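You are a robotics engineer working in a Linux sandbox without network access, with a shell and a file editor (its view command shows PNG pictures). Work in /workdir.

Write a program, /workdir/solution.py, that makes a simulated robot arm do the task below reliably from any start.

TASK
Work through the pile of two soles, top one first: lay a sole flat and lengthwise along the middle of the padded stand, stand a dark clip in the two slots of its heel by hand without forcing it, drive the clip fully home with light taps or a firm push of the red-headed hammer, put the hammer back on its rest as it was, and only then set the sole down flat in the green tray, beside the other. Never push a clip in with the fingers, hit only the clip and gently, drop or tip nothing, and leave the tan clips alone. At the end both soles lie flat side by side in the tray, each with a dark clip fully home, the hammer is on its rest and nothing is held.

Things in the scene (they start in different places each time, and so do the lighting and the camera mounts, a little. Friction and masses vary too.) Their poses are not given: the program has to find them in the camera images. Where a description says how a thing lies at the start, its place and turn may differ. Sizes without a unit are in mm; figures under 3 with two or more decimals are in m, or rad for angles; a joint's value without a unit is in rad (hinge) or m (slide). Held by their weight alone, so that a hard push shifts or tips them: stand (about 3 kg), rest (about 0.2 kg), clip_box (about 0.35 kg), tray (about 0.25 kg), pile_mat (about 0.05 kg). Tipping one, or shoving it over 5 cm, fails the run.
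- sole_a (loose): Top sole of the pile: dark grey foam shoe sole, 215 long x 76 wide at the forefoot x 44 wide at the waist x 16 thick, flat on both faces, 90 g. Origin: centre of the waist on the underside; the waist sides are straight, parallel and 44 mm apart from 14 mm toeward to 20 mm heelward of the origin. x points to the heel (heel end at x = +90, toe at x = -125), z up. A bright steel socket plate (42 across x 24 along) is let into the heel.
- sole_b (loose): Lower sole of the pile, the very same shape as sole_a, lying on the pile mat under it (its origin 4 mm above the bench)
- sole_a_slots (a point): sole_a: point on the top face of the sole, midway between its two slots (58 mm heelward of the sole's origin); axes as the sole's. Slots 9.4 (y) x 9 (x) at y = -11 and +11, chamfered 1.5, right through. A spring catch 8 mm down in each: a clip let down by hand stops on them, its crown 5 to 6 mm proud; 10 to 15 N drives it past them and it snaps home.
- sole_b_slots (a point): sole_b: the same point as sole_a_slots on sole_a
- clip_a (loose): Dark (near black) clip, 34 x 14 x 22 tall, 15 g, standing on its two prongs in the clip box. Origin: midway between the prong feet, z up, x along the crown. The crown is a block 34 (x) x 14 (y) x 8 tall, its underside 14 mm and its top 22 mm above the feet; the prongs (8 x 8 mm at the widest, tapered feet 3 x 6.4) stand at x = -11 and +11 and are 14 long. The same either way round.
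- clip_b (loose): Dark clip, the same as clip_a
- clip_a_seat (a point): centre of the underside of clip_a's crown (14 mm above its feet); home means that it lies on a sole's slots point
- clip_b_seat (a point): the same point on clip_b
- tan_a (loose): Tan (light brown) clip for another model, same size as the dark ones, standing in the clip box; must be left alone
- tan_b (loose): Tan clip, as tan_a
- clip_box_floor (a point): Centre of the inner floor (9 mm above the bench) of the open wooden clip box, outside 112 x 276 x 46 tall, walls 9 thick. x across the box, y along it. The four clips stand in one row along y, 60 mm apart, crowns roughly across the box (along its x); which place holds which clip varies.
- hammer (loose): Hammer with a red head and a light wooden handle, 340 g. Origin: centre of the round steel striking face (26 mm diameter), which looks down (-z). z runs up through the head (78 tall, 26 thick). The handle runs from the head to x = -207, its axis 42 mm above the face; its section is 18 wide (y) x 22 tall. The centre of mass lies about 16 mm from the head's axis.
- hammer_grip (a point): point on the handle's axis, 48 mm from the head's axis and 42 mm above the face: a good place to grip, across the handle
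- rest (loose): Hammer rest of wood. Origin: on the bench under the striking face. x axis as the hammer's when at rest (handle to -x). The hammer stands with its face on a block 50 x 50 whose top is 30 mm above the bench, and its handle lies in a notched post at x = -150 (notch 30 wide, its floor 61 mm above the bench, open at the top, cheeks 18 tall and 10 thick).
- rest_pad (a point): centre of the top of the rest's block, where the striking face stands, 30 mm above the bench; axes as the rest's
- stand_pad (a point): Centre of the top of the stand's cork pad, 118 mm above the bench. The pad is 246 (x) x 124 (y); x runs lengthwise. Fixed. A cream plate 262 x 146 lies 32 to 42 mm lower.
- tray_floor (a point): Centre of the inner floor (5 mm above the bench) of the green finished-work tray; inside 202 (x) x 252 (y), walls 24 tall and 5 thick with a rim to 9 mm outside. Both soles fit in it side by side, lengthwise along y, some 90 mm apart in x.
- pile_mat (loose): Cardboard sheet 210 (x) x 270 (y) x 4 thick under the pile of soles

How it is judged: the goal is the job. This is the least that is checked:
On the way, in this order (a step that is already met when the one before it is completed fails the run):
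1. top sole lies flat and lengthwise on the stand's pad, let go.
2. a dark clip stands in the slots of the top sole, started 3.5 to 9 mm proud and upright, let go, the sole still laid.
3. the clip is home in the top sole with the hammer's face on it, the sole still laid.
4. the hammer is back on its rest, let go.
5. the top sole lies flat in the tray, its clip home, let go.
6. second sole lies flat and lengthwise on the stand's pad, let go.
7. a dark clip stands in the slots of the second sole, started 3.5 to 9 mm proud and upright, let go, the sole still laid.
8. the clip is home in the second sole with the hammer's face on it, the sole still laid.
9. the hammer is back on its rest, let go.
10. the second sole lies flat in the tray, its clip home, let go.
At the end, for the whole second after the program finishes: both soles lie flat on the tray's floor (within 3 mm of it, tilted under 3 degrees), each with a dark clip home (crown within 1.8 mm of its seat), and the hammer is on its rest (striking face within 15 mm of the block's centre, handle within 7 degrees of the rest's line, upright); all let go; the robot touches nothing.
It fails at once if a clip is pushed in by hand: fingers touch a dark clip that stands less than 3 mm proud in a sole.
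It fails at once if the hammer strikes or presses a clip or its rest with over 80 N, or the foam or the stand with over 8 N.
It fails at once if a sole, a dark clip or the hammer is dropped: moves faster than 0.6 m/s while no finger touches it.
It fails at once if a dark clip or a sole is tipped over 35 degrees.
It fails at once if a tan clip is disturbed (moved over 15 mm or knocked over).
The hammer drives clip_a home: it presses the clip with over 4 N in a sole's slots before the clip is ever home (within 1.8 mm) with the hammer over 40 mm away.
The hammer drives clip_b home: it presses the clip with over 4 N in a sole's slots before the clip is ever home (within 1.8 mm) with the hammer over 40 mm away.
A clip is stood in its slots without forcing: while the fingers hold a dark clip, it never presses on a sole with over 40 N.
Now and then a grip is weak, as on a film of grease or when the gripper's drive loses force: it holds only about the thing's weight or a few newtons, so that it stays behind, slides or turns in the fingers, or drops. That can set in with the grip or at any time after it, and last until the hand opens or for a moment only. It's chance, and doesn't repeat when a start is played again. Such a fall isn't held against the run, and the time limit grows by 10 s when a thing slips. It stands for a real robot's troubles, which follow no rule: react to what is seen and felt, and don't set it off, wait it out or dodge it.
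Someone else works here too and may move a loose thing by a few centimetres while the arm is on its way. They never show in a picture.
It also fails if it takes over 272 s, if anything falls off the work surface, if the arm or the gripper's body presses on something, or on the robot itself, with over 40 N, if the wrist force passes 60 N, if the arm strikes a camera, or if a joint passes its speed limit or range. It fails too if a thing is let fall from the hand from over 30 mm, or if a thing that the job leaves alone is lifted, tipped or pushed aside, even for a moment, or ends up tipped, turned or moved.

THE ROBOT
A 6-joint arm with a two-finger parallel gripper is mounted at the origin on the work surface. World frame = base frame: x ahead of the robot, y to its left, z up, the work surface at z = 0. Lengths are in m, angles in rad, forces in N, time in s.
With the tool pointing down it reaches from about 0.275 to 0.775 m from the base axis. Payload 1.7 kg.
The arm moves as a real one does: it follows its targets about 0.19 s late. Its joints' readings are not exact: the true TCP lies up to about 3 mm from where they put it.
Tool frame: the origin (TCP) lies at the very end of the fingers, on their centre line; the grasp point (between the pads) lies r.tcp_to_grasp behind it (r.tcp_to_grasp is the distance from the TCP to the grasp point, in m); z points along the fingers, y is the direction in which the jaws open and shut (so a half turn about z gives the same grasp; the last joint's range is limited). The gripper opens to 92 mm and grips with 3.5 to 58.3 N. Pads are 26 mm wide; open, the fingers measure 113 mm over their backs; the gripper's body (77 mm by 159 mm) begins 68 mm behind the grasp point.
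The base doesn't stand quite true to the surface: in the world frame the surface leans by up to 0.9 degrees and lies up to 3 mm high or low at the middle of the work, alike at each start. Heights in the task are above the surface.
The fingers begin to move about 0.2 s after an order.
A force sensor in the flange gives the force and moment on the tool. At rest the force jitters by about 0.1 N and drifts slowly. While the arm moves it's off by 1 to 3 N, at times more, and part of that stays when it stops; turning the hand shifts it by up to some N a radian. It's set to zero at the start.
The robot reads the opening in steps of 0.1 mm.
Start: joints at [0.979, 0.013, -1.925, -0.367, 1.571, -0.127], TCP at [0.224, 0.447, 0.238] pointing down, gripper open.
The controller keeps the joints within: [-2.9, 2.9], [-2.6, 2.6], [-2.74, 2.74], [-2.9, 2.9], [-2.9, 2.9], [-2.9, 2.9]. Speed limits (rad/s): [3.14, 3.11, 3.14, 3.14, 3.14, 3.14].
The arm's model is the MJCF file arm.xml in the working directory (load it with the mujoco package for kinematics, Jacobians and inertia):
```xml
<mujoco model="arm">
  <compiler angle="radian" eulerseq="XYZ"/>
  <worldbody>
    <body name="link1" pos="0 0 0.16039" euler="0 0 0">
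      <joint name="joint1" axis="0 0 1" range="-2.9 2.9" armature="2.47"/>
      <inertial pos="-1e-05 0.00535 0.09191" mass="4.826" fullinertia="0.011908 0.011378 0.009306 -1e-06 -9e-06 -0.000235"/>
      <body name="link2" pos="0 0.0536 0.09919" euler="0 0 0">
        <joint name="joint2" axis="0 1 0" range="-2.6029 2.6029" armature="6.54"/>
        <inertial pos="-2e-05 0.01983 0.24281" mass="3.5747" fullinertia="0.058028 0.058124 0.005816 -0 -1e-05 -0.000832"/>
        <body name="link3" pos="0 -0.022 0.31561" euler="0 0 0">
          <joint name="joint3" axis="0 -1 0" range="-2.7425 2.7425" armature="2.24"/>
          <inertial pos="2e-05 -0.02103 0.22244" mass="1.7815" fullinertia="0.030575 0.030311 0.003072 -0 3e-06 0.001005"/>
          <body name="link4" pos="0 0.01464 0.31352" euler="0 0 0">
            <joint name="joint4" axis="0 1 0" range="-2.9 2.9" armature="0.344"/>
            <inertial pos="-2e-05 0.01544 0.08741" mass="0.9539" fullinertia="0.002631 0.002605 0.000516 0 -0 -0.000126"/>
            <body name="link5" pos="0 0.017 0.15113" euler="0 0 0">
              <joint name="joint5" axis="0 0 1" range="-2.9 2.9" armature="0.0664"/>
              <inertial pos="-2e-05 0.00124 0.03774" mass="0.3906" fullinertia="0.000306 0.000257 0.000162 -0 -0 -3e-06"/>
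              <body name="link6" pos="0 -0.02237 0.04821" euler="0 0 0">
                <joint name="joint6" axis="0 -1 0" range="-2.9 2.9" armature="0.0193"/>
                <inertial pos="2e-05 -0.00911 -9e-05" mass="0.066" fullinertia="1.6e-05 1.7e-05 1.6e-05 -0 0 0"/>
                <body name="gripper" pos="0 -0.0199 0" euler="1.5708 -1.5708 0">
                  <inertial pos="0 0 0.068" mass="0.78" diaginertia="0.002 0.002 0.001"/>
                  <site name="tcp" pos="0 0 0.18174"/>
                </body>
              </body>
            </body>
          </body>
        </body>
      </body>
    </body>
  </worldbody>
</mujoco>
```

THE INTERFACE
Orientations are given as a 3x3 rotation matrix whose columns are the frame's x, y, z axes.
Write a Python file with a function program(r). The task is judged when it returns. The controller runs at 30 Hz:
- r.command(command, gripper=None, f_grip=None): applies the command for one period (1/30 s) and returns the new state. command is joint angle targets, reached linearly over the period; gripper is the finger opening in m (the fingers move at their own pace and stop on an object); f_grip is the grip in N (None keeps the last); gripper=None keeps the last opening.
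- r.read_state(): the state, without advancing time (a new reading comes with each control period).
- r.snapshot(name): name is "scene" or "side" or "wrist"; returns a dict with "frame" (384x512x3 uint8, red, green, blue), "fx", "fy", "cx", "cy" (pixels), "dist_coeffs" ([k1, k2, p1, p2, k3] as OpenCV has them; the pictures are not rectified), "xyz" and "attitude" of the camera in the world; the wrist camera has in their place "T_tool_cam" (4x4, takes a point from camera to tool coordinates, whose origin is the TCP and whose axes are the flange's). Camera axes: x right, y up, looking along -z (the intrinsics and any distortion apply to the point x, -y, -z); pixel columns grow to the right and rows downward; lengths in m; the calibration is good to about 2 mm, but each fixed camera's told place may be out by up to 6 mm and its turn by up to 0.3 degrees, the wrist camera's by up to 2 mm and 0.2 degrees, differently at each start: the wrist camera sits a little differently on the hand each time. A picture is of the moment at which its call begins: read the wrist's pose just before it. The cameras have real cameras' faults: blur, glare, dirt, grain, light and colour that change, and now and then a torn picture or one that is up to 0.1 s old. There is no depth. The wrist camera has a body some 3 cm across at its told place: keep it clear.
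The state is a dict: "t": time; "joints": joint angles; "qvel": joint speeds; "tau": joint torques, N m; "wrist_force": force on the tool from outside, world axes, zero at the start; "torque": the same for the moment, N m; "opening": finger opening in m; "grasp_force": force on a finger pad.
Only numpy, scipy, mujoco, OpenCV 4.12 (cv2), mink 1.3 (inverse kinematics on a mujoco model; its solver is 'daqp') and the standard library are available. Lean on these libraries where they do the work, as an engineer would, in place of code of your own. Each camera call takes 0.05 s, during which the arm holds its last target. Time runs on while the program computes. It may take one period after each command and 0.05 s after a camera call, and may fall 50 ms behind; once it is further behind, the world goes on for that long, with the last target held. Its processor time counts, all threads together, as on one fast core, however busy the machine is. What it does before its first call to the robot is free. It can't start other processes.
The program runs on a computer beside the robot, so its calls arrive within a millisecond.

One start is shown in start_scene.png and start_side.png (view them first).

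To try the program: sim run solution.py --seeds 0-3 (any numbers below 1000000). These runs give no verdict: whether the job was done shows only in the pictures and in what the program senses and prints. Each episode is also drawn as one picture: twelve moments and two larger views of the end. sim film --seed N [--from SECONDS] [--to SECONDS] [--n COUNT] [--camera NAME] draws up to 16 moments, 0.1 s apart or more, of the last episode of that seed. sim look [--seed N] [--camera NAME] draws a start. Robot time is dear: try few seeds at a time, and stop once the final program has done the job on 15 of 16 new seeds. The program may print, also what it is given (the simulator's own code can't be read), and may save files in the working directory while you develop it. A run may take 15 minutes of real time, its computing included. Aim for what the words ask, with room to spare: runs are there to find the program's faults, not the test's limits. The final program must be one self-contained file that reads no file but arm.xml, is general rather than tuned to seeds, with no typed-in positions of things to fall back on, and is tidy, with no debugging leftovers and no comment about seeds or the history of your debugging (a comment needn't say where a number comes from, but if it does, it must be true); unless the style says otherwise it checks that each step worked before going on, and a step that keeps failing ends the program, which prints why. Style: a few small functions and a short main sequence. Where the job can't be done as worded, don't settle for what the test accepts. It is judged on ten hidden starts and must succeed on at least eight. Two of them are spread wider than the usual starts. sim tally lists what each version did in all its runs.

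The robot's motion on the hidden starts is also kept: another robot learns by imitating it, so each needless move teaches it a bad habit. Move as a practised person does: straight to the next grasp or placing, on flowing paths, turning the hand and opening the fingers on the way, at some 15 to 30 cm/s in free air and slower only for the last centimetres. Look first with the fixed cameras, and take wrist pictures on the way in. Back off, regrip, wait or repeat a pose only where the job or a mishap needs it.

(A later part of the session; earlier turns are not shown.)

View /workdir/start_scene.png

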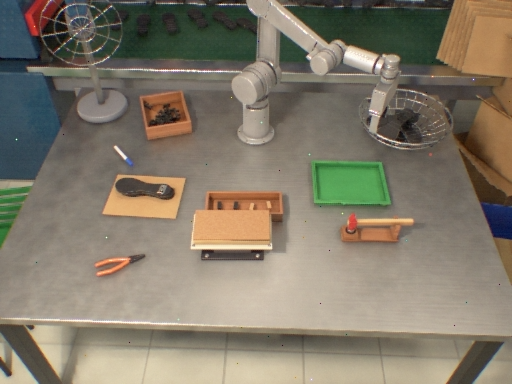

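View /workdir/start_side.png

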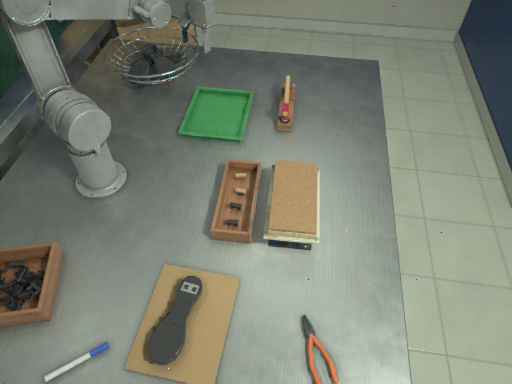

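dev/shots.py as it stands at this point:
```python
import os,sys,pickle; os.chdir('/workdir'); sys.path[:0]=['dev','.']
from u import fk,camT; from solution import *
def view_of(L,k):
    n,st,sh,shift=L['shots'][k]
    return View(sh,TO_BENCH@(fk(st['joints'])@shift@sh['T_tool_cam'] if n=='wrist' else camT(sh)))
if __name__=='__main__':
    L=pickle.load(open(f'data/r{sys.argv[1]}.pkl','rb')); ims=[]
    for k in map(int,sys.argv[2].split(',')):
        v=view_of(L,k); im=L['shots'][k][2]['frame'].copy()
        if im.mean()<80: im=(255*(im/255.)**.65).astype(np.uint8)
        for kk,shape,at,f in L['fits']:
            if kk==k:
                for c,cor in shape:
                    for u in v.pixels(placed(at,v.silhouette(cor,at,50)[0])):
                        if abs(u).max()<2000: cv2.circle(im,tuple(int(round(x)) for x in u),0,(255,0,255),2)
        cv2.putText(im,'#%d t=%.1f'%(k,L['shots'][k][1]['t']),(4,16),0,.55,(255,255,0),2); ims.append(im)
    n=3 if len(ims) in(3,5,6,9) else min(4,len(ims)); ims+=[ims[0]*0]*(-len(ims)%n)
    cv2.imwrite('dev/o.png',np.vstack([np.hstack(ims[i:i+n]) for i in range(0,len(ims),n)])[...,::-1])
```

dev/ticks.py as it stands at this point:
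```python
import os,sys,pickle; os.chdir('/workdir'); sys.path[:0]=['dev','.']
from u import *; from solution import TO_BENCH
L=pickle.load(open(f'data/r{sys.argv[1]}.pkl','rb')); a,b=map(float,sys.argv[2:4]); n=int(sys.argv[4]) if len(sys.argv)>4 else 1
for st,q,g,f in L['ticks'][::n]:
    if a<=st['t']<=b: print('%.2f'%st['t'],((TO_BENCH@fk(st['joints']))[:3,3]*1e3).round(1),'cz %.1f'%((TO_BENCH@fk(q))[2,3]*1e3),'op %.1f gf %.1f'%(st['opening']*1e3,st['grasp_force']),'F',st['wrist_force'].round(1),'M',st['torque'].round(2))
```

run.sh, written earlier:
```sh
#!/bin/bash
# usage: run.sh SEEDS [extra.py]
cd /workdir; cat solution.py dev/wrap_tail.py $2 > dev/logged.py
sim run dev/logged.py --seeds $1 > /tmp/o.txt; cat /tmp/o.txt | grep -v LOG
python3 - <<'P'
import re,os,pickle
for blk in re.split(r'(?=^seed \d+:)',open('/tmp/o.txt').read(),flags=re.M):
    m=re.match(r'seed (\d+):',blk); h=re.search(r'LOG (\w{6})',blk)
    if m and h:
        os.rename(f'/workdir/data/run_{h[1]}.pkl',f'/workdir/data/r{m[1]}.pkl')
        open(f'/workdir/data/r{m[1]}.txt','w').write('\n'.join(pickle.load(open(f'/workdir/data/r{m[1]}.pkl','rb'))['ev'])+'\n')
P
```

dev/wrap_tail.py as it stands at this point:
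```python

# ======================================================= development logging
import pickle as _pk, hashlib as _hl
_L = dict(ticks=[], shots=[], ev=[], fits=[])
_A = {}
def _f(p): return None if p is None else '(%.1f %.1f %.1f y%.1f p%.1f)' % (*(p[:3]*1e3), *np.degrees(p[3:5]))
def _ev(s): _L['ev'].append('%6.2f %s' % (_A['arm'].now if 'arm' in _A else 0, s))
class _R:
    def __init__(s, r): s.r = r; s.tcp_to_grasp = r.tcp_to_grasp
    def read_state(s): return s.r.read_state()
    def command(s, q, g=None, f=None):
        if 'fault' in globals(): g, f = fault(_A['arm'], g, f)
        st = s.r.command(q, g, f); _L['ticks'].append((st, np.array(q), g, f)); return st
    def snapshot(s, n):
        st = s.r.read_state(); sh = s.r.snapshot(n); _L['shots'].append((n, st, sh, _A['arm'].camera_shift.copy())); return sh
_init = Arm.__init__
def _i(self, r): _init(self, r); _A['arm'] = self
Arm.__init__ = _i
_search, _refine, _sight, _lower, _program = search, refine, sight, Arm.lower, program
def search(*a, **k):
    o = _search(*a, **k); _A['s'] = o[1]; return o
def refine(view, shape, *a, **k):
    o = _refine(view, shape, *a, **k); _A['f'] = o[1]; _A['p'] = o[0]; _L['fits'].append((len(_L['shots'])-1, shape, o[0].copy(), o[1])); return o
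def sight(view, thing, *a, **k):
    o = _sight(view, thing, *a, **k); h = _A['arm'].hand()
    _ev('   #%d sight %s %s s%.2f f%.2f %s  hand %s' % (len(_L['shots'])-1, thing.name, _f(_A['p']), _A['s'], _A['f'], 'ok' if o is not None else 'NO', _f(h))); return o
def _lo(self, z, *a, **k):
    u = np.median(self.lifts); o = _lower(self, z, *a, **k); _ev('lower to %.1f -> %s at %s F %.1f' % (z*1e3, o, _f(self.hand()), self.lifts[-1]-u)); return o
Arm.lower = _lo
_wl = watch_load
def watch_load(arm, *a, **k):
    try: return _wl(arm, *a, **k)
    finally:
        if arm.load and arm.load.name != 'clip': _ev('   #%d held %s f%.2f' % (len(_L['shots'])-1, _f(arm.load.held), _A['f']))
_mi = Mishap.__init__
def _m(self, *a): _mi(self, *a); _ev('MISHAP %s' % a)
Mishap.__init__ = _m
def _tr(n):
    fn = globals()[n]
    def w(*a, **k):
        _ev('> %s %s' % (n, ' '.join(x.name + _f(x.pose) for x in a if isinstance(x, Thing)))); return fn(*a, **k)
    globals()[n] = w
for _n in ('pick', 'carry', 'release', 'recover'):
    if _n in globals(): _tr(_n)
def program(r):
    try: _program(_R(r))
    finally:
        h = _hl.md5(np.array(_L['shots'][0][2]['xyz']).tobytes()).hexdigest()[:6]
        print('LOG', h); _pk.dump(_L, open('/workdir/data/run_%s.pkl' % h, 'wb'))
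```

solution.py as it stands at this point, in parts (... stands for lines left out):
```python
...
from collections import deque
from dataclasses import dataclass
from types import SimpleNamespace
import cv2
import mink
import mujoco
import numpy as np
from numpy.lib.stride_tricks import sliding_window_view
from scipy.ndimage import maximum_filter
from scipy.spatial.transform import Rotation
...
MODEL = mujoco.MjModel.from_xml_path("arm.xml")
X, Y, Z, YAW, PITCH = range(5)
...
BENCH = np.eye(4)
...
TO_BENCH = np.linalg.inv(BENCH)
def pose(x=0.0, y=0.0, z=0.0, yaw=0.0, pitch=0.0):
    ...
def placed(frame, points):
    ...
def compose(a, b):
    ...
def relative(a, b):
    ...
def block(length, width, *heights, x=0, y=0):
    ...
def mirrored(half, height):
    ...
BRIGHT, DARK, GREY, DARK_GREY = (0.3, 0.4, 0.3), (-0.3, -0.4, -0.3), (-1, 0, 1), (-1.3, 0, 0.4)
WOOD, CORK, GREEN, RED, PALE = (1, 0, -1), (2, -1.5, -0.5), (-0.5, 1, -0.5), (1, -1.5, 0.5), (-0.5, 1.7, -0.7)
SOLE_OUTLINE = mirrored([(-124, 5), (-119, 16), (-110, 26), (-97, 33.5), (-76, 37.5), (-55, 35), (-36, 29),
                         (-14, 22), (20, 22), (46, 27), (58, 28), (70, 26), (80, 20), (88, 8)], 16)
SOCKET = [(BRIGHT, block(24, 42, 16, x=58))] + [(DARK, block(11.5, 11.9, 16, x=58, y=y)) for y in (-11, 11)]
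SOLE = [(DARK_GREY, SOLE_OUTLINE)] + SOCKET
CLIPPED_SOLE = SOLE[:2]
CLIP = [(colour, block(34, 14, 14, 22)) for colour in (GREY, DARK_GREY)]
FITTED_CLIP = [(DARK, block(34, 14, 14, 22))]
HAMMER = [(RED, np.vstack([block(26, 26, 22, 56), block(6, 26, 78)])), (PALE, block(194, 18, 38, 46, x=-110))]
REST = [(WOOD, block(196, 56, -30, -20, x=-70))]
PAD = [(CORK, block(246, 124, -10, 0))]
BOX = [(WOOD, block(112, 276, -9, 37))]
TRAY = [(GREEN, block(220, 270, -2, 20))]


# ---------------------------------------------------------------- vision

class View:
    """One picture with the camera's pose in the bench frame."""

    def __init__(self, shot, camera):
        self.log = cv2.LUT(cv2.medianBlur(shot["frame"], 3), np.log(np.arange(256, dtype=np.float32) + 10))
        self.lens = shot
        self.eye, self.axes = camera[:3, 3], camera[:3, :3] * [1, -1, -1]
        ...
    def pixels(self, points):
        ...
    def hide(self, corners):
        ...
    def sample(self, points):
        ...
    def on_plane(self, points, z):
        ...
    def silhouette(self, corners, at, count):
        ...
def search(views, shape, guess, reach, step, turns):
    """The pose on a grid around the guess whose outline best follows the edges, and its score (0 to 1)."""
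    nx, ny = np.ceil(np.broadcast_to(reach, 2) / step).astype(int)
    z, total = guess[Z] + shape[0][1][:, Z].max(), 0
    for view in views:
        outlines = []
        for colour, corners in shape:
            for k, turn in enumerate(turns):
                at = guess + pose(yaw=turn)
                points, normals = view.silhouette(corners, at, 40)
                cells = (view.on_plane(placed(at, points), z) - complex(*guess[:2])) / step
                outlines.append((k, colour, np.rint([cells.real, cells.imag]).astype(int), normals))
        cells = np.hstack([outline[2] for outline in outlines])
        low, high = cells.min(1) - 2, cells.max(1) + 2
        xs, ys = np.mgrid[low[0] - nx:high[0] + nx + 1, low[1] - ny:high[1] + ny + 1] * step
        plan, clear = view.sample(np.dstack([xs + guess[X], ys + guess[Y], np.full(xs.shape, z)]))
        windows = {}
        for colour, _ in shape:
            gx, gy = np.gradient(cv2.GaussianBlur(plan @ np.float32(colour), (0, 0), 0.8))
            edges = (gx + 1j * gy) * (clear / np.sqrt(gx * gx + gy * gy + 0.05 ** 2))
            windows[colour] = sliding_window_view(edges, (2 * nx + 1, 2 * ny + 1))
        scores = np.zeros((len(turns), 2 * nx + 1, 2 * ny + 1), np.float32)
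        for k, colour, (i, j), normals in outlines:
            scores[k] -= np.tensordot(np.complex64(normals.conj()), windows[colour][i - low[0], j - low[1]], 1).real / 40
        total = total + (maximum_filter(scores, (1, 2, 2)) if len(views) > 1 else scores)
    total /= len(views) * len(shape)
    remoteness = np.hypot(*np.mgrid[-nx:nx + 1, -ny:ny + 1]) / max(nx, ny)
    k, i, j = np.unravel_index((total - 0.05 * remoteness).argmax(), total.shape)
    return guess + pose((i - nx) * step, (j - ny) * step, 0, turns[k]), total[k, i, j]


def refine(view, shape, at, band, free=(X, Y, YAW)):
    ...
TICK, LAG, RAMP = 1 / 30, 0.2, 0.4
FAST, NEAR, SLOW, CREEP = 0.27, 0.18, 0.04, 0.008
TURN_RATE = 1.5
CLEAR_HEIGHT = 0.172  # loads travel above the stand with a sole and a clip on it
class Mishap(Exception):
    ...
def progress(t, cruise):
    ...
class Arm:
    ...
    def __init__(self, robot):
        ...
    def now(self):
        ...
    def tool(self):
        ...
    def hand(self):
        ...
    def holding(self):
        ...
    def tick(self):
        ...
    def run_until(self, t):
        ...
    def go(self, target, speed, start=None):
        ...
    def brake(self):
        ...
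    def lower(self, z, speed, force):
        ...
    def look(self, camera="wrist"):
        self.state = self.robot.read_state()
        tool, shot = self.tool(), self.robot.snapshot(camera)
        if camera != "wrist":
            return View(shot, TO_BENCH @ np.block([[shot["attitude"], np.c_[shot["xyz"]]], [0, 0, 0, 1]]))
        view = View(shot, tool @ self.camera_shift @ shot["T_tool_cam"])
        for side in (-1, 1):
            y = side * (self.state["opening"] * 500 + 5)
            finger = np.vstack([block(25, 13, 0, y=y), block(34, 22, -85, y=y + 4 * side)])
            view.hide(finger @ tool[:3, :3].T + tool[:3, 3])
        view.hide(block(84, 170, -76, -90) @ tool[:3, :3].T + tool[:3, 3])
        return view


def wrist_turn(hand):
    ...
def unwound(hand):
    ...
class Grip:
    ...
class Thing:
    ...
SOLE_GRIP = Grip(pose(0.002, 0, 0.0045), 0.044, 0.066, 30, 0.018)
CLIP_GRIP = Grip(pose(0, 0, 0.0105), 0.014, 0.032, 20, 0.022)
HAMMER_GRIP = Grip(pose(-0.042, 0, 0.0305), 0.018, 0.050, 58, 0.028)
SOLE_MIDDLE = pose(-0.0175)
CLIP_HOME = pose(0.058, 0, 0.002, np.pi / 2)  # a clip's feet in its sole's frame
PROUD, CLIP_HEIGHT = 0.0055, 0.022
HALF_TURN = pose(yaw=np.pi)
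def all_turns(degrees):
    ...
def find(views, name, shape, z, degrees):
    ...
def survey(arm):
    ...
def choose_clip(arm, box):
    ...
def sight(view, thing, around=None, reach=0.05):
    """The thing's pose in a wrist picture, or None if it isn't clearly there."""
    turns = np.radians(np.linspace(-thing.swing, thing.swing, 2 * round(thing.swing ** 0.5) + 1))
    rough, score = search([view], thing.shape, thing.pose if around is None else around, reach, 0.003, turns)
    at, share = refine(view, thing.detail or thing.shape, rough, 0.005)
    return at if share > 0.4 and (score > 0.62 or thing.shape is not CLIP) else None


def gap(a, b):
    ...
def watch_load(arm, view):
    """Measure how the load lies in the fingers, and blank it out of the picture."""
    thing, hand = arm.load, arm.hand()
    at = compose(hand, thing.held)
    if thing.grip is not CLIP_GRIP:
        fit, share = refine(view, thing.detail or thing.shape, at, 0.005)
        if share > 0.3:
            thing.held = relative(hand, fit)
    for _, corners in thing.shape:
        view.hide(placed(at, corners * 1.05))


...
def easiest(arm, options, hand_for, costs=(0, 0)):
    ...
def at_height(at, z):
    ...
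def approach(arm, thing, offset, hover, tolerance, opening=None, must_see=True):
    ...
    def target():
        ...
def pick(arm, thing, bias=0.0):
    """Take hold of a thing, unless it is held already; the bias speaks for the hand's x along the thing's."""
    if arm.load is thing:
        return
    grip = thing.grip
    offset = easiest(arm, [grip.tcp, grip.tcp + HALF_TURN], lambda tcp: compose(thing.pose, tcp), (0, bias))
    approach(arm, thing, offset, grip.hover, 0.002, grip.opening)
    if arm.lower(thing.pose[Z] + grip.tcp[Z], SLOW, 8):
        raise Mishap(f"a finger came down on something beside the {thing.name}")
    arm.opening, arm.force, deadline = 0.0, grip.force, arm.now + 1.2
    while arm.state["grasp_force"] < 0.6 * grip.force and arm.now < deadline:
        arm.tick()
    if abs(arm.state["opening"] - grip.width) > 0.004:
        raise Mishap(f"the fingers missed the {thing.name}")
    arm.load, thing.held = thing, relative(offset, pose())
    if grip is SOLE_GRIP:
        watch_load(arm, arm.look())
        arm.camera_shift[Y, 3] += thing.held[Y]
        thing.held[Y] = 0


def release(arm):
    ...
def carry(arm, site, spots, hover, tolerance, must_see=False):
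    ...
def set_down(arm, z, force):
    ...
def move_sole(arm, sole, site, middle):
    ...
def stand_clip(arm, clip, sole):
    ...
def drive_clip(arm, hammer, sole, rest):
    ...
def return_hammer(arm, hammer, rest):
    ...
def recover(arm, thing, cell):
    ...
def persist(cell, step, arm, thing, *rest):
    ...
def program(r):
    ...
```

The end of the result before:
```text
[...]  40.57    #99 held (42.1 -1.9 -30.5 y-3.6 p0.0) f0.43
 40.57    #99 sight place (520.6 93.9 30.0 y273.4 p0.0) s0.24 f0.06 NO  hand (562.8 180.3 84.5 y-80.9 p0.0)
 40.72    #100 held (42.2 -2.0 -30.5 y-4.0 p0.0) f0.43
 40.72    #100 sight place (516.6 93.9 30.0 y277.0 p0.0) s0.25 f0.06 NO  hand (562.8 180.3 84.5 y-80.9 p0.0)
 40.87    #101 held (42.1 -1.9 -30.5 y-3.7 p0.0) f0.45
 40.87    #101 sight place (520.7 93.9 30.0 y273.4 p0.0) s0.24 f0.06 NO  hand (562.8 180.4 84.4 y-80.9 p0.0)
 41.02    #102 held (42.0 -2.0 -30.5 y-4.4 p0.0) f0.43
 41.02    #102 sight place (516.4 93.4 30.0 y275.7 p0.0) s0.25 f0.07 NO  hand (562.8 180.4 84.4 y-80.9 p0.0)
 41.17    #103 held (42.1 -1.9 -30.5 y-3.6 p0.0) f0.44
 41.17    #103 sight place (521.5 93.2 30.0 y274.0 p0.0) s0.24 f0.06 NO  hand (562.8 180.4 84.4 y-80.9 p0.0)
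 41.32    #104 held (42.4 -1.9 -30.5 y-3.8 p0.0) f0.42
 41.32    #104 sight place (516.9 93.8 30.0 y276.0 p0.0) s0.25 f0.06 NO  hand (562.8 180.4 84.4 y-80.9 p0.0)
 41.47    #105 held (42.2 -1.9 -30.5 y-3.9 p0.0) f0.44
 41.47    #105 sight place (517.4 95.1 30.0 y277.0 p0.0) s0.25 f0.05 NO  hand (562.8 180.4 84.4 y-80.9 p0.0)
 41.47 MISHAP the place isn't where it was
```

```bash
cd /workdir && python3 dev/shots.py 1 26,27,31,32,35,69,71,72,76 ; python3 dev/ticks.py 1 33.9 35.5 2 | cut -c1-110
```

View /workdir/dev/o.png

```text
33.90 [624.8  35.8 178.6] cz 177.1 op 17.8 gf 57.9 F [-8.   6.6 -3.4] M [ 0.11  0.06 -0.15]
33.97 [624.7  35.8 178.1] cz 176.6 op 17.8 gf 57.9 F [-7.6  6.1 -3.5] M [ 0.11  0.05 -0.15]
34.03 [624.9  35.8 177.8] cz 176.1 op 17.8 gf 57.9 F [-7.9  6.4 -1.6] M [ 0.04  0.19 -0.18]
34.10 [625.1  35.8 177.7] cz 175.5 op 17.8 gf 57.9 F [-8.5  6.7 -0.6] M [-0.    0.22 -0.18]
34.17 [625.3  35.8 177.5] cz 175.0 op 17.8 gf 57.9 F [-8.9  6.7  1.6] M [-0.04  0.38 -0.21]
34.23 [625.5  35.8 177.4] cz 174.5 op 17.8 gf 57.9 F [-9.8  6.7  3.8] M [-0.1   0.49 -0.24]
34.30 [625.7  35.8 177.1] cz 173.9 op 17.8 gf 57.9 F [-9.7  6.4  4.9] M [-0.22  0.44 -0.23]
34.37 [625.8  35.8 176.8] cz 173.4 op 17.8 gf 57.9 F [-10.6   6.4   7.2] M [-0.26  0.6  -0.26]
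34.43 [626.   35.8 176.5] cz 172.9 op 17.8 gf 57.9 F [-9.8  5.8  6.3] M [-0.36  0.53 -0.26]
34.50 [625.4  35.8 175.1] cz 172.3 op 17.8 gf 57.9 F [-6.8  6.5 -1.7] M [ 0.11 -0.01 -0.14]
34.57 [624.3  35.9 172.6] cz 171.8 op 17.8 gf 57.9 F [-7.9  9.6  5.1] M [ 0.28 -0.08 -0.12]
34.63 [624.8  35.9 172.6] cz 171.3 op 17.8 gf 57.9 F [-9.7  7.2  3.8] M [-0.09  0.42 -0.23]
34.70 [625.   35.8 172.6] cz 170.7 op 17.8 gf 57.9 F [-9.6  6.7  4.1] M [-0.16  0.47 -0.24]
34.77 [625.2  35.8 172.6] cz 170.2 op 17.8 gf 57.9 F [-10.2   7.    5.7] M [-0.19  0.61 -0.26]
34.83 [625.5  35.8 172.5] cz 169.7 op 17.8 gf 57.9 F [-10.6   6.7   7.5] M [-0.26  0.72 -0.28]
34.90 [625.8  35.8 172.5] cz 169.1 op 17.8 gf 57.9 F [-10.7   6.9   8.8] M [-0.32  0.82 -0.29]
34.97 [626.1  35.8 172.4] cz 168.6 op 17.8 gf 57.9 F [-11.4   6.7  10.6] M [-0.37  0.9  -0.31]
35.03 [626.3  35.8 172.4] cz 168.1 op 17.8 gf 57.9 F [-12.1   6.9  11.8] M [-0.42  1.   -0.33]
35.10 [626.6  35.8 172.3] cz 167.5 op 17.8 gf 57.9 F [-12.4   7.3  13.6] M [-0.47  1.09 -0.36]
35.17 [626.9  35.7 172.3] cz 167.0 op 17.8 gf 57.9 F [-13.    7.5  15. ] M [-0.52  1.18 -0.37]
35.23 [627.2  35.7 172.2] cz 166.5 op 17.8 gf 57.9 F [-13.3   7.6  16. ] M [-0.57  1.26 -0.38]
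35.30 [627.4  35.7 172.2] cz 165.9 op 17.8 gf 58.0 F [-14.   8.  18.] M [-0.54  1.42 -0.41]
35.37 [627.7  35.7 172.2] cz 172.2 op 17.8 gf 58.0 F [-14.9   7.5  19.1] M [-0.64  1.61 -0.46]
35.43 [627.8  35.6 172.1] cz 173.2 op 17.8 gf 58.0 F [-14.5   7.4  19.4] M [-0.66  1.46 -0.43]
35.50 [627.7  35.6 172.1] cz 176.3 op 17.8 gf 58.0 F [-9.7  6.8 18.4] M [-0.7   0.4  -0.24]
```

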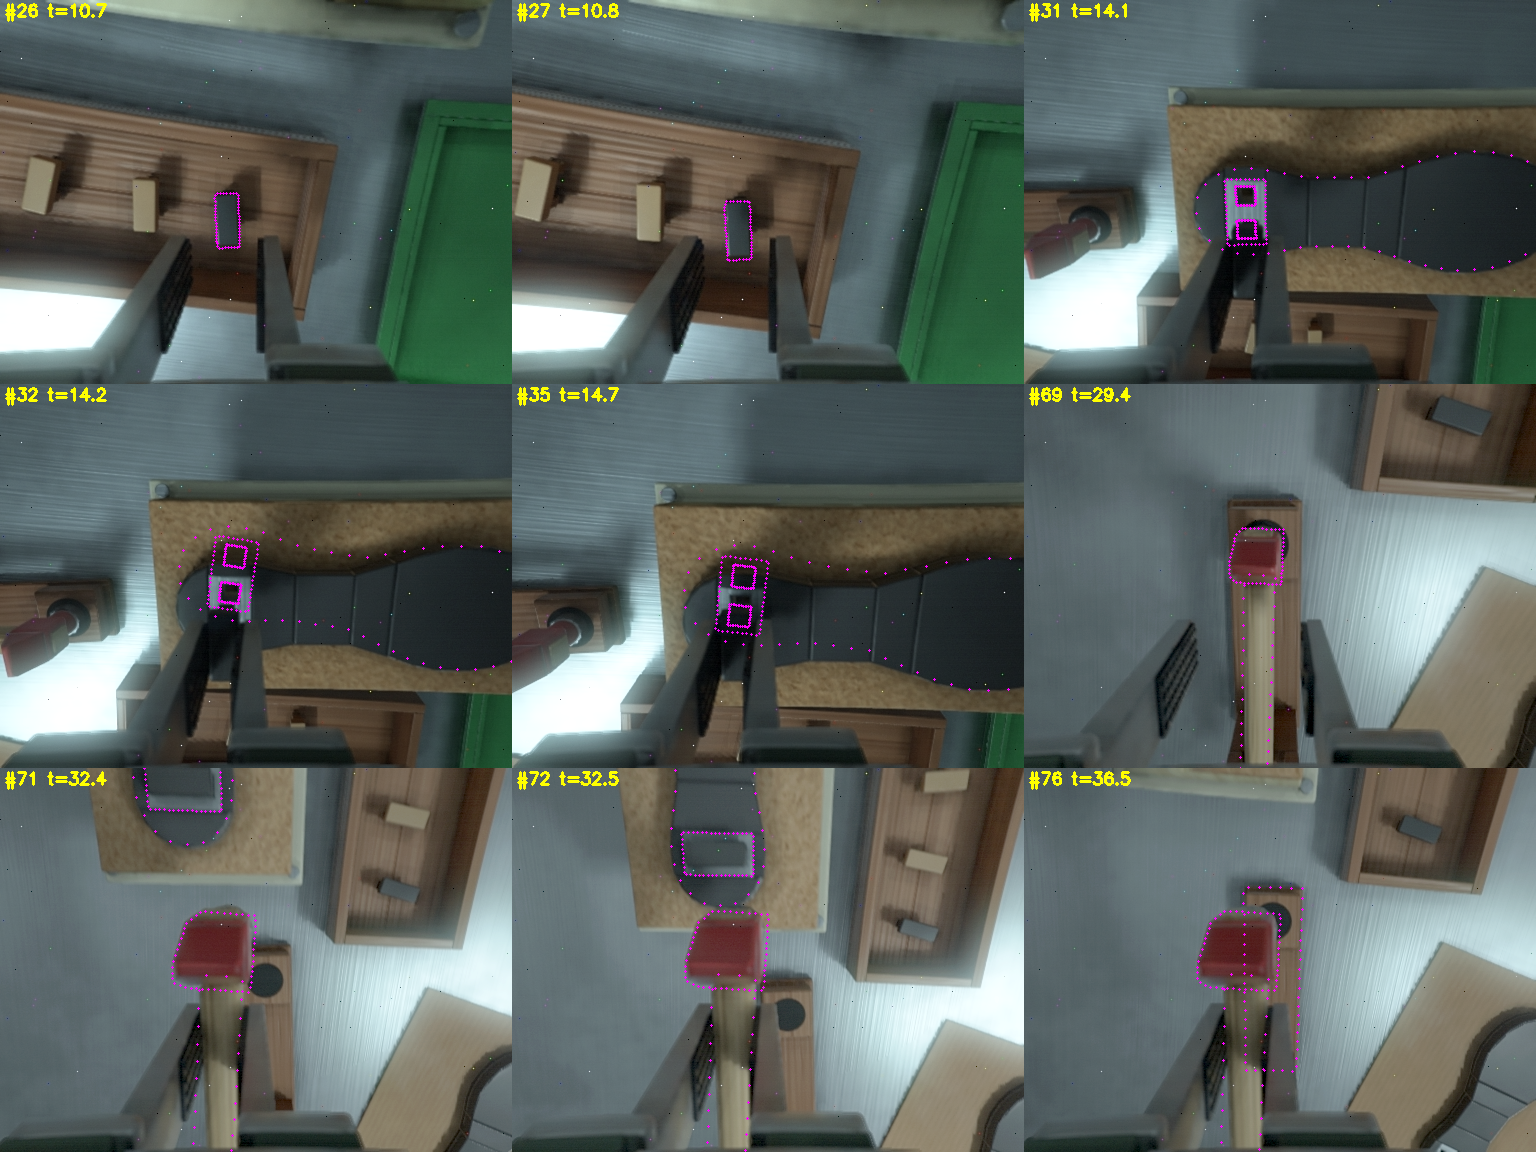

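```bash
cd /workdir/dev && cat > t4.py <<'E'
from shots import *
from scipy.optimize import differential_evolution
L=pickle.load(open('data/r1.pkl','rb')); F=[]
for kk,shape,at,f in L['fits']:
    if kk in(66,67,68,69) : F.append((view_of(L,kk),pose(.568,.1385,.03,np.radians(275.7)),(X,Y,YAW),2))
    if kk in(70,72,76,79) and len(shape[0][1])==12:
        T=TO_BENCH@fk(L['shots'][kk][1]['joints']); F.append((view_of(L,kk),compose(pose(*T[:3,3],np.arctan2(T[1,0],T[0,0])),pose(.042,0,-.0305)),(X,Y),1))
for i,p in((0,pose(.594,.171,.03,np.radians(272.5))),(1,pose(.5675,.138,.03,np.radians(276)))):
    for sh in pickle.load(open(f'data/ex{i}.pkl','rb'))[1]:
        if sh[0]=='ham': F.append((View(sh[4],TO_BENCH@fk(sh[2])@sh[4]['T_tool_cam']),p,(X,Y,YAW),2))
def mk(p): return [(RED,np.vstack([block(p[0],p[1],p[2],p[3]),block(p[4],p[5],78)])),(PALE,block(194,p[6],42-p[7],42+p[7],x=-110))]
def ev(p): return [refine(v,mk(p)[:n],at,.004,fr) for v,at,fr,n in F]
s=differential_evolution(lambda p:-np.mean([r[1] for r in ev(p)]),[(22,30),(22,28),(14,36),(48,64),(2,10),(20,28),(16,20),(1,8)],maxiter=12,popsize=6,seed=0,polish=False)
print(s.x.round(1),s.fun)
for p in (s.x,[26,26,22,56,6,26,18,4]): print([(round(float(r[1]),2),*((r[0]-f[1])[:2]*1e3).round(1).tolist()) for r,f in zip(ev(p),F)])
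E
export OMP_NUM_THREADS=1 OPENBLAS_NUM_THREADS=1; python3 t4.py
```

```text
[23.8 24.1 35.4 54.   4.4 21.1 17.6  4.6] -0.7390074601567633
[(0.72, 0.6, -2.0), (0.78, 0.1, 1.9), (0.75, 0.0, 1.7), (0.76, 0.1, 1.4), (0.73, 0.4, 0.9), (0.77, 0.3, 1.1), (0.72, 0.1, 1.3), (0.74, 0.2, -1.5), (0.69, 0.4, -0.6), (0.71, 0.6, -0.4), (0.71, 1.1, -0.9), (0.75, 0.1, -0.8), (0.78, 0.5, -0.7), (0.75, 0.3, -0.6)]
[(0.65, 0.4, 0.0), (0.71, 0.5, -0.1), (0.67, 0.2, -0.0), (0.69, 0.4, 0.3), (0.42, -1.9, -0.6), (0.34, 0.1, 0.5), (0.28, 0.5, 0.9), (0.34, 0.8, -0.9), (0.61, -0.1, 0.3), (0.57, 0.2, 0.4), (0.6, 0.4, -0.2), (0.64, -0.2, 0.1), (0.64, 0.0, 0.1), (0.62, 0.1, 0.2)]
```

```bash
cd /workdir/dev && cat > zoom.py <<'E'
from shots import *
def zoom(items,fn='dev/o.png',half=45,k=4,n=5):
    ims=[]
    for L,kk in items:
        v=view_of(L,kk); fs=[f for f in L['fits'] if f[0]==kk]; _,shape,at,f=fs[-1]
        c=v.pixels(placed(at,shape[-1][1]).mean(0)).astype(int)+half; im=np.pad(L['shots'][kk][2]['frame'],((half,half),(half,half),(0,0)))
        c=np.clip(c,half,[512,384]); im=im[c[1]-half:c[1]+half,c[0]-half:c[0]+half]; im=(255*(im/max(np.percentile(im,99),1)).clip(0,1)**.7).astype(np.uint8)
        im=cv2.resize(im,None,fx=k,fy=k,interpolation=cv2.INTER_CUBIC)
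        for _,cor in shape:
            for u in v.pixels(placed(at,v.silhouette(cor,at,30)[0])): cv2.circle(im,tuple(int(x) for x in (u-c+2*half+.5)*k),1,(255,0,255),-1)
        cv2.putText(im,'#%d f%.2f'%(kk,f),(4,16),0,.55,(255,255,0),2); ims.append(im)
    ims+=[ims[0]*0]*(-len(ims)%n)
    cv2.imwrite(fn,np.vstack([np.hstack(ims[i:i+n]) for i in range(0,len(ims),n)])[...,::-1])
if __name__=='__main__':
    C={}; it=[]
    for a in sys.argv[1:]:
        s,ks=a.split(':'); L=C.setdefault(s,pickle.load(open(f'data/r{s}.pkl','rb'))); it+=[(L,int(k)) for k in ks.split(',')]
    zoom(it,n=min(5,len(it)))
E
python3 zoom.py 1:23,25,26,27,56
```

View /workdir/dev/o.png

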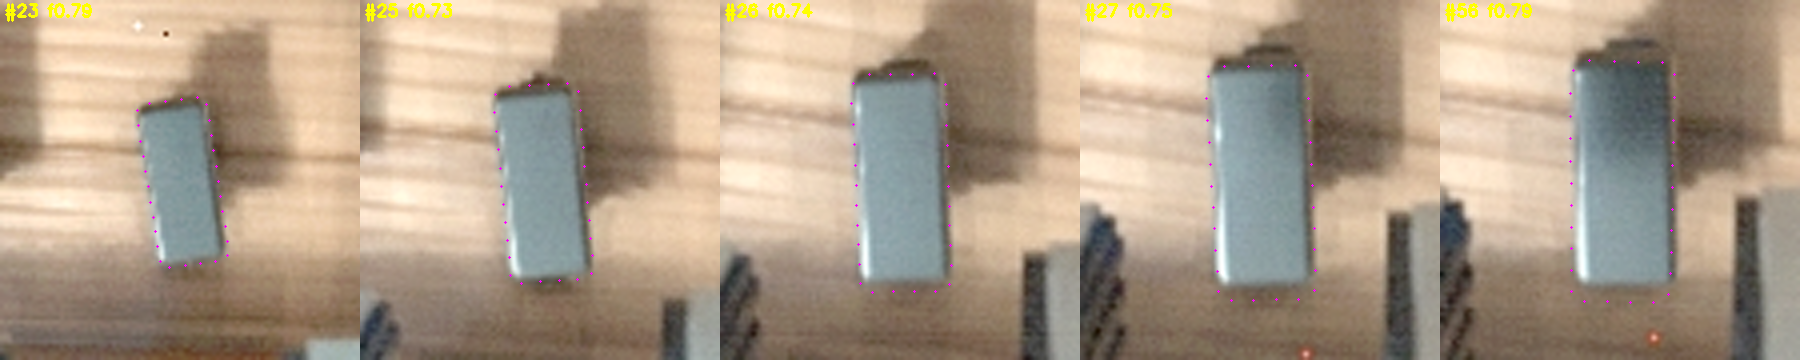

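```bash
cd /workdir/dev && python3 - <<'E'
def rep(fn,*pairs):
    s=open(fn).read()
    for a,b in zip(pairs[::2],pairs[1::2]):
        assert a in s,a
        s=s.replace(a,b)
    open(fn,'w').write(s)
rep('p1_vision.py',
"HAMMER = [(RED, np.vstack([block(26, 26, 22, 56), block(6, 26, 78)])), (PALE, block(194, 18, 38, 46, x=-110))]",
"HAMMER = [(RED, np.vstack([block(24, 24, 34, 54), block(5, 22, 78)])), (PALE, block(194, 18, 37, 47, x=-110))]",
'''        windows = {}
''','''        size, windows = (2 * nx + 1, 2 * ny + 1), {}
        hidden = sliding_window_view(HIDDEN_SCORE * (1 - clear), size)
''',
"sliding_window_view(edges, (2 * nx + 1, 2 * ny + 1))","sliding_window_view(edges, size)",
"np.zeros((len(turns), 2 * nx + 1, 2 * ny + 1), np.float32)","np.zeros((len(turns), *size), np.float32)",
'''        for k, colour, (i, j), normals in outlines:
            scores[k] -= np.tensordot(np.complex64(normals.conj()), windows[colour][i - low[0], j - low[1]], 1).real / 40
''','''        for k, colour, cells, normals in outlines:
            i, j = cells - low[:, None]
            scores[k] -= np.tensordot(np.complex64(normals.conj()) / len(i), windows[colour][i, j], 1).real
            if len(views) == 1:
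                scores[k] += hidden[i, j].mean(0)
''',
"class View:","HIDDEN_SCORE = 0.45  # an outline point out of sight speaks neither for a pose nor against it\n\n\nclass View:")
rep('p2_motion.py',
'''        view.hide(block(84, 170, -76, -90) @ tool[:3, :3].T + tool[:3, 3])
''','''        view.clear[340:] = 0  # the fingers' carriages
''')
rep('p3_task.py',
'''        fit, share = refine(view, thing.detail or thing.shape, at, 0.005)
        if share > 0.3:
            thing.held = relative(hand, fit)
''','''        fit, share = refine(view, thing.detail or thing.shape, at, 0.005, (X, Y))
        thing.held[X], aside = relative(hand, fit)[:2]
        if thing.grip is SOLE_GRIP and share > 0.6:
            arm.camera_shift[Y, 3] -= 0.5 * aside
''',
'''    if grip is SOLE_GRIP:
        watch_load(arm, arm.look())
        arm.camera_shift[Y, 3] += thing.held[Y]
        thing.held[Y] = 0
''','',
"share > 0.4 and","share > 0.5 and")
rep('wrap_tail.py',"_ev('   #%d held %s f%.2f' % (len(_L['shots'])-1, _f(arm.load.held), _A['f']))","_ev('   #%d held %s f%.2f shift %.1f' % (len(_L['shots'])-1, _f(arm.load.held), _A['f'], arm.camera_shift[1,3]*1e3))")
E
cat > brief.py <<'E'
import sys,re
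for s in sys.argv[1:]:
    print('== seed',s); out=[]; si=[]; he=[]
    def flush():
        if si:
            m=[re.search(r'#(\d+) sight .*?\((\S+) (\S+) (\S+) y(\S+) .*s(\S+) f(\S+) (\w+)',l) for l in si]
            ok=[x for x in m if x[8]=='ok']
            t='      #%s-%s '%(m[0][1],m[-1][1])+''.join('+' if x[8]=='ok' else '.' for x in m)
            if ok:
                t+=' last %s,%s,%s s%s f%s'%(ok[-1][2],ok[-1][3],ok[-1][5],ok[-1][6],ok[-1][7])
                t+=' dev '+' '.join('%.1f'%(((float(x[2])-float(ok[-1][2]))**2+(float(x[3])-float(ok[-1][3]))**2)**.5) for x in ok[:-1])
            if he:
                h=[re.search(r'held \((\S+) .* p(\S+)\) f(\S+) shift (\S+)',l) for l in he]; t+=' | held %s..%s p%s fmin %s sh %s'%(h[0][1],h[-1][1],h[-1][2],min(x[3] for x in h),h[-1][4])
            out[-1]+=t
        si.clear(); he.clear()
    for l in open(f'/workdir/data/r{s}.txt').read().splitlines():
        if ' sight ' in l: si.append(l)
        elif ' held ' in l: he.append(l)
        else:
            flush()
            if 'release' in l or ('lower' in l and 'False' in l and 'pick' in out[-1]): continue
            if 'lower' in l: m=re.search(r'to (\S+) -> (\w+) at \(\S+ \S+ (\S+) .* F (\S+)',l); out[-1]+=' || z %s/%s %s F%s'%(m[3],m[1],m[2][0],m[4]); continue
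            out.append(l.replace(' p0.0','').replace('> ',''))
    flush(); print('\n'.join(x.replace('      ',' ') for x in out))
E
cat p1_vision.py p2_motion.py p3_task.py > ../solution.py; cd ..; dev/run.sh 0-2; python3 dev/brief.py 0 1 2
```

```text
seed 0: ran (36.62 s, 0.25 s of it while the program computed)
  peaks (forces smoothed over 0.04 s; joint_speed as a share of its limit): {'wrist_N': 7.17, 'joint_speed': 0.52}
  printed:
    the pad isn't where it was; trying again
    the clip didn't enter the slots; trying again
    Stopped: the place isn't where it was
seed 1: ran (48.13 s, 0.23 s of it while the program computed)
  peaks (forces smoothed over 0.04 s; joint_speed as a share of its limit): {'wrist_N': 9.41, 'joint_speed': 0.44}
  printed:
    the clip didn't enter the slots; trying again
    the clip didn't enter the slots; trying again
    the clip didn't enter the slots; trying again
    Stopped: the clip didn't enter the slots
seed 2: ran (23.51 s, 0.24 s of it while the program computed)
  peaks (forces smoothed over 0.04 s; joint_speed as a share of its limit): {'wrist_N': 6.86, 'joint_speed': 0.44}; upsets: ['stand was moved 19 mm at 7.7 s']
  printed:
    the clip didn't enter the slots; trying again
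    Stopped: the place isn't where it was
seed 0 drawn, picture: /workdir/pics/film_21_0.png
seed 1 drawn, picture: /workdir/pics/film_21_1.png
seed 2 drawn, picture: /workdir/pics/film_21_2.png
3 run
== seed 0
  0.40 pick top sole(526.9 -367.9 20.0 y89.7) #4-11 ++++++++ last 528.3,-369.2,87.2 s0.73 f0.91 dev 1.7 1.3 1.1 1.0 0.4 0.7 0.2
  6.05 carry pad(641.0 -27.3 118.0 y82.9) #12-30 ++++............... last 614.5,-0.4,87.1 s0.53 f0.76 dev 36.9 40.4 15.7 | held -2.6..-2.7 p0.0 fmin 0.24 sh 7.0
 10.75 MISHAP the pad isn't where it was
 10.75 recover top sole(528.3 -369.2 20.0 y87.2)
 10.75 carry place(528.3 -369.2 20.0 y87.2) #31-38 ........ | held -2.6..-2.6 p0.0 fmin 0.30 sh 7.0 || z 24.3/19.5 T F6.3
 15.57 pick top sole(528.6 -369.5 19.8 y87.2) #39-49 +++++++++++ last 537.5,-370.2,87.5 s0.72 f0.88 dev 1.2 0.6 0.7 0.4 1.2 1.6 0.9 1.0 0.7 0.5
 18.65 carry pad(641.0 -27.3 118.0 y82.9) #50-57 ++++.+++ last 625.1,-7.2,87.4 s0.49 f0.57 dev 30.1 30.0 35.0 26.4 2.3 1.2 | held -2.9..-2.7 p0.0 fmin 0.25 sh 7.0 || z 122.1/117.5 T F5.2
 23.52 pick clip(453.1 38.0 9.0 y-3.1) #58-69 +.++++++++++ last 453.1,34.9,-2.9 s0.85 f0.53 dev 7.9 10.6 4.2 2.4 0.8 0.7 0.4 0.2 0.1 0.2
 27.62 carry top sole(626.4 9.7 117.6 y87.4) #70-76 +++++.+ last 629.6,2.6,91.9 s0.53 f0.50 dev 4.9 4.0 4.4 4.7 0.9 || z 144.7/133.6 T F3.8
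 30.60 MISHAP the clip didn't enter the slots
 30.60 recover clip(453.1 34.9 9.0 y-2.9)
 30.60 carry place(453.1 34.9 9.0 y-2.9) #77-99 .+..................... last 461.8,27.1,4.7 s0.67 f0.71 dev 
 34.70 MISHAP the place isn't where it was
== seed 1
  0.38 pick top sole(344.2 317.2 20.0 y73.0) #4-11 ++++++++ last 324.2,327.6,62.4 s0.79 f0.98 dev 0.6 0.8 0.2 0.2 0.3 0.6 0.1
  3.53 carry pad(630.9 -86.1 118.0 y94.1) #12-16 +++++ last 623.8,-84.4,94.1 s0.72 f0.89 dev 3.2 3.1 2.3 1.9 | held -1.8..-1.8 p0.0 fmin 0.46 sh -4.9 || z 122.2/117.5 T F4.3
  8.45 pick clip(455.9 -132.5 9.0 y2.0) #17-26 ..++++++++ last 453.7,-120.3,12.0 s0.84 f0.70 dev 1.7 0.8 0.1 1.1 0.9 0.2 0.8
 12.35 carry top sole(622.9 -66.8 117.7 y94.1) #27-31 +++++ last 622.2,-59.6,94.6 s0.61 f0.80 dev 1.3 0.6 0.4 0.2 || z 144.5/133.7 T F3.4
 15.23 MISHAP the clip didn't enter the slots
 15.23 recover clip(453.7 -120.3 9.0 y12.0)
 15.23 carry place(453.7 -120.3 9.0 y12.0) #32-40 ......... || z 19.5/14.5 T F7.1
 19.42 pick clip(454.3 -120.6 9.0 y12.0) #41-52 ++++++++++++ last 454.5,-115.4,11.3 s0.82 f0.70 dev 1.5 0.3 0.6 0.4 0.6 0.4 0.1 0.8 0.4 0.6 0.3
 22.68 carry top sole(622.2 -59.6 117.7 y94.6) #53-57 +++++ last 622.3,-59.5,94.7 s0.66 f0.83 dev 1.2 0.7 0.5 0.2 || z 144.5/133.7 T F3.3
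 25.57 MISHAP the clip didn't enter the slots
 25.57 recover clip(454.5 -115.4 9.0 y11.3)
 25.57 carry place(454.5 -115.4 9.0 y11.3) #58-65 ........ || z 19.4/14.5 T F7.3
 29.77 pick clip(455.3 -115.7 8.9 y11.3) #66-77 ++++++++++++ last 455.4,-111.0,10.5 s0.83 f0.69 dev 0.9 0.9 0.9 2.1 1.4 1.0 0.9 0.8 0.2 0.5 0.9
 33.03 carry top sole(622.3 -59.5 117.7 y94.7) #78-82 +++++ last 622.2,-59.6,94.6 s0.67 f0.83 dev 1.4 0.6 0.4 0.1 || z 144.5/133.7 T F4.1
 35.92 MISHAP the clip didn't enter the slots
 35.92 recover clip(455.4 -111.0 8.9 y10.5)
 35.92 carry place(455.4 -111.0 8.9 y10.5) #83-90 ........ || z 19.5/14.4 T F7.0
 40.08 pick clip(456.1 -111.3 9.0 y10.5) #91-102 ++++++++++++ last 453.2,-106.7,9.6 s0.84 f0.71 dev 2.9 1.6 3.9 1.6 1.6 2.2 1.9 2.0 2.9 2.1 1.4
 43.35 carry top sole(622.2 -59.6 117.7 y94.6) #103-107 +++++ last 622.2,-59.5,94.6 s0.62 f0.81 dev 1.3 0.5 0.4 0.1 || z 144.5/133.7 T F3.2
 46.23 MISHAP the clip didn't enter the slots
== seed 2
  0.39 pick top sole(513.3 -316.7 20.0 y82.6) #4-11 ++++++++ last 508.2,-322.7,83.2 s0.74 f0.86 dev 4.7 1.3 0.3 0.4 0.1 0.1 0.4
  5.88 carry pad(654.7 -24.4 118.0 y87.8) #12-16 +++++ last 669.2,-37.1,88.0 s0.68 f0.73 dev 7.9 6.4 5.7 2.5 | held -2.4..-2.5 p0.0 fmin 0.30 sh 5.9 || z 122.1/117.5 T F4.7
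 10.29 pick clip(449.4 -48.5 9.0 y2.1) #17-25 +++++++++ last 443.2,-56.1,4.9 s0.90 f0.74 dev 10.7 4.5 2.1 0.4 0.7 0.9 0.7 0.4
 14.18 carry top sole(670.3 -20.1 117.6 y88.0) #26-30 +++++ last 669.2,-25.0,87.7 s0.64 f0.77 dev 1.8 1.2 0.9 0.3 || z 144.5/133.6 T F3.1
 17.23 MISHAP the clip didn't enter the slots
 17.23 recover clip(443.2 -56.1 9.0 y4.9)
 17.23 carry place(443.2 -56.1 9.0 y4.9) #31-53 .++....+++............. last 425.6,-74.8,10.2 s0.63 f0.83 dev 34.1 17.9 9.0 3.3
 21.59 MISHAP the place isn't where it was
```

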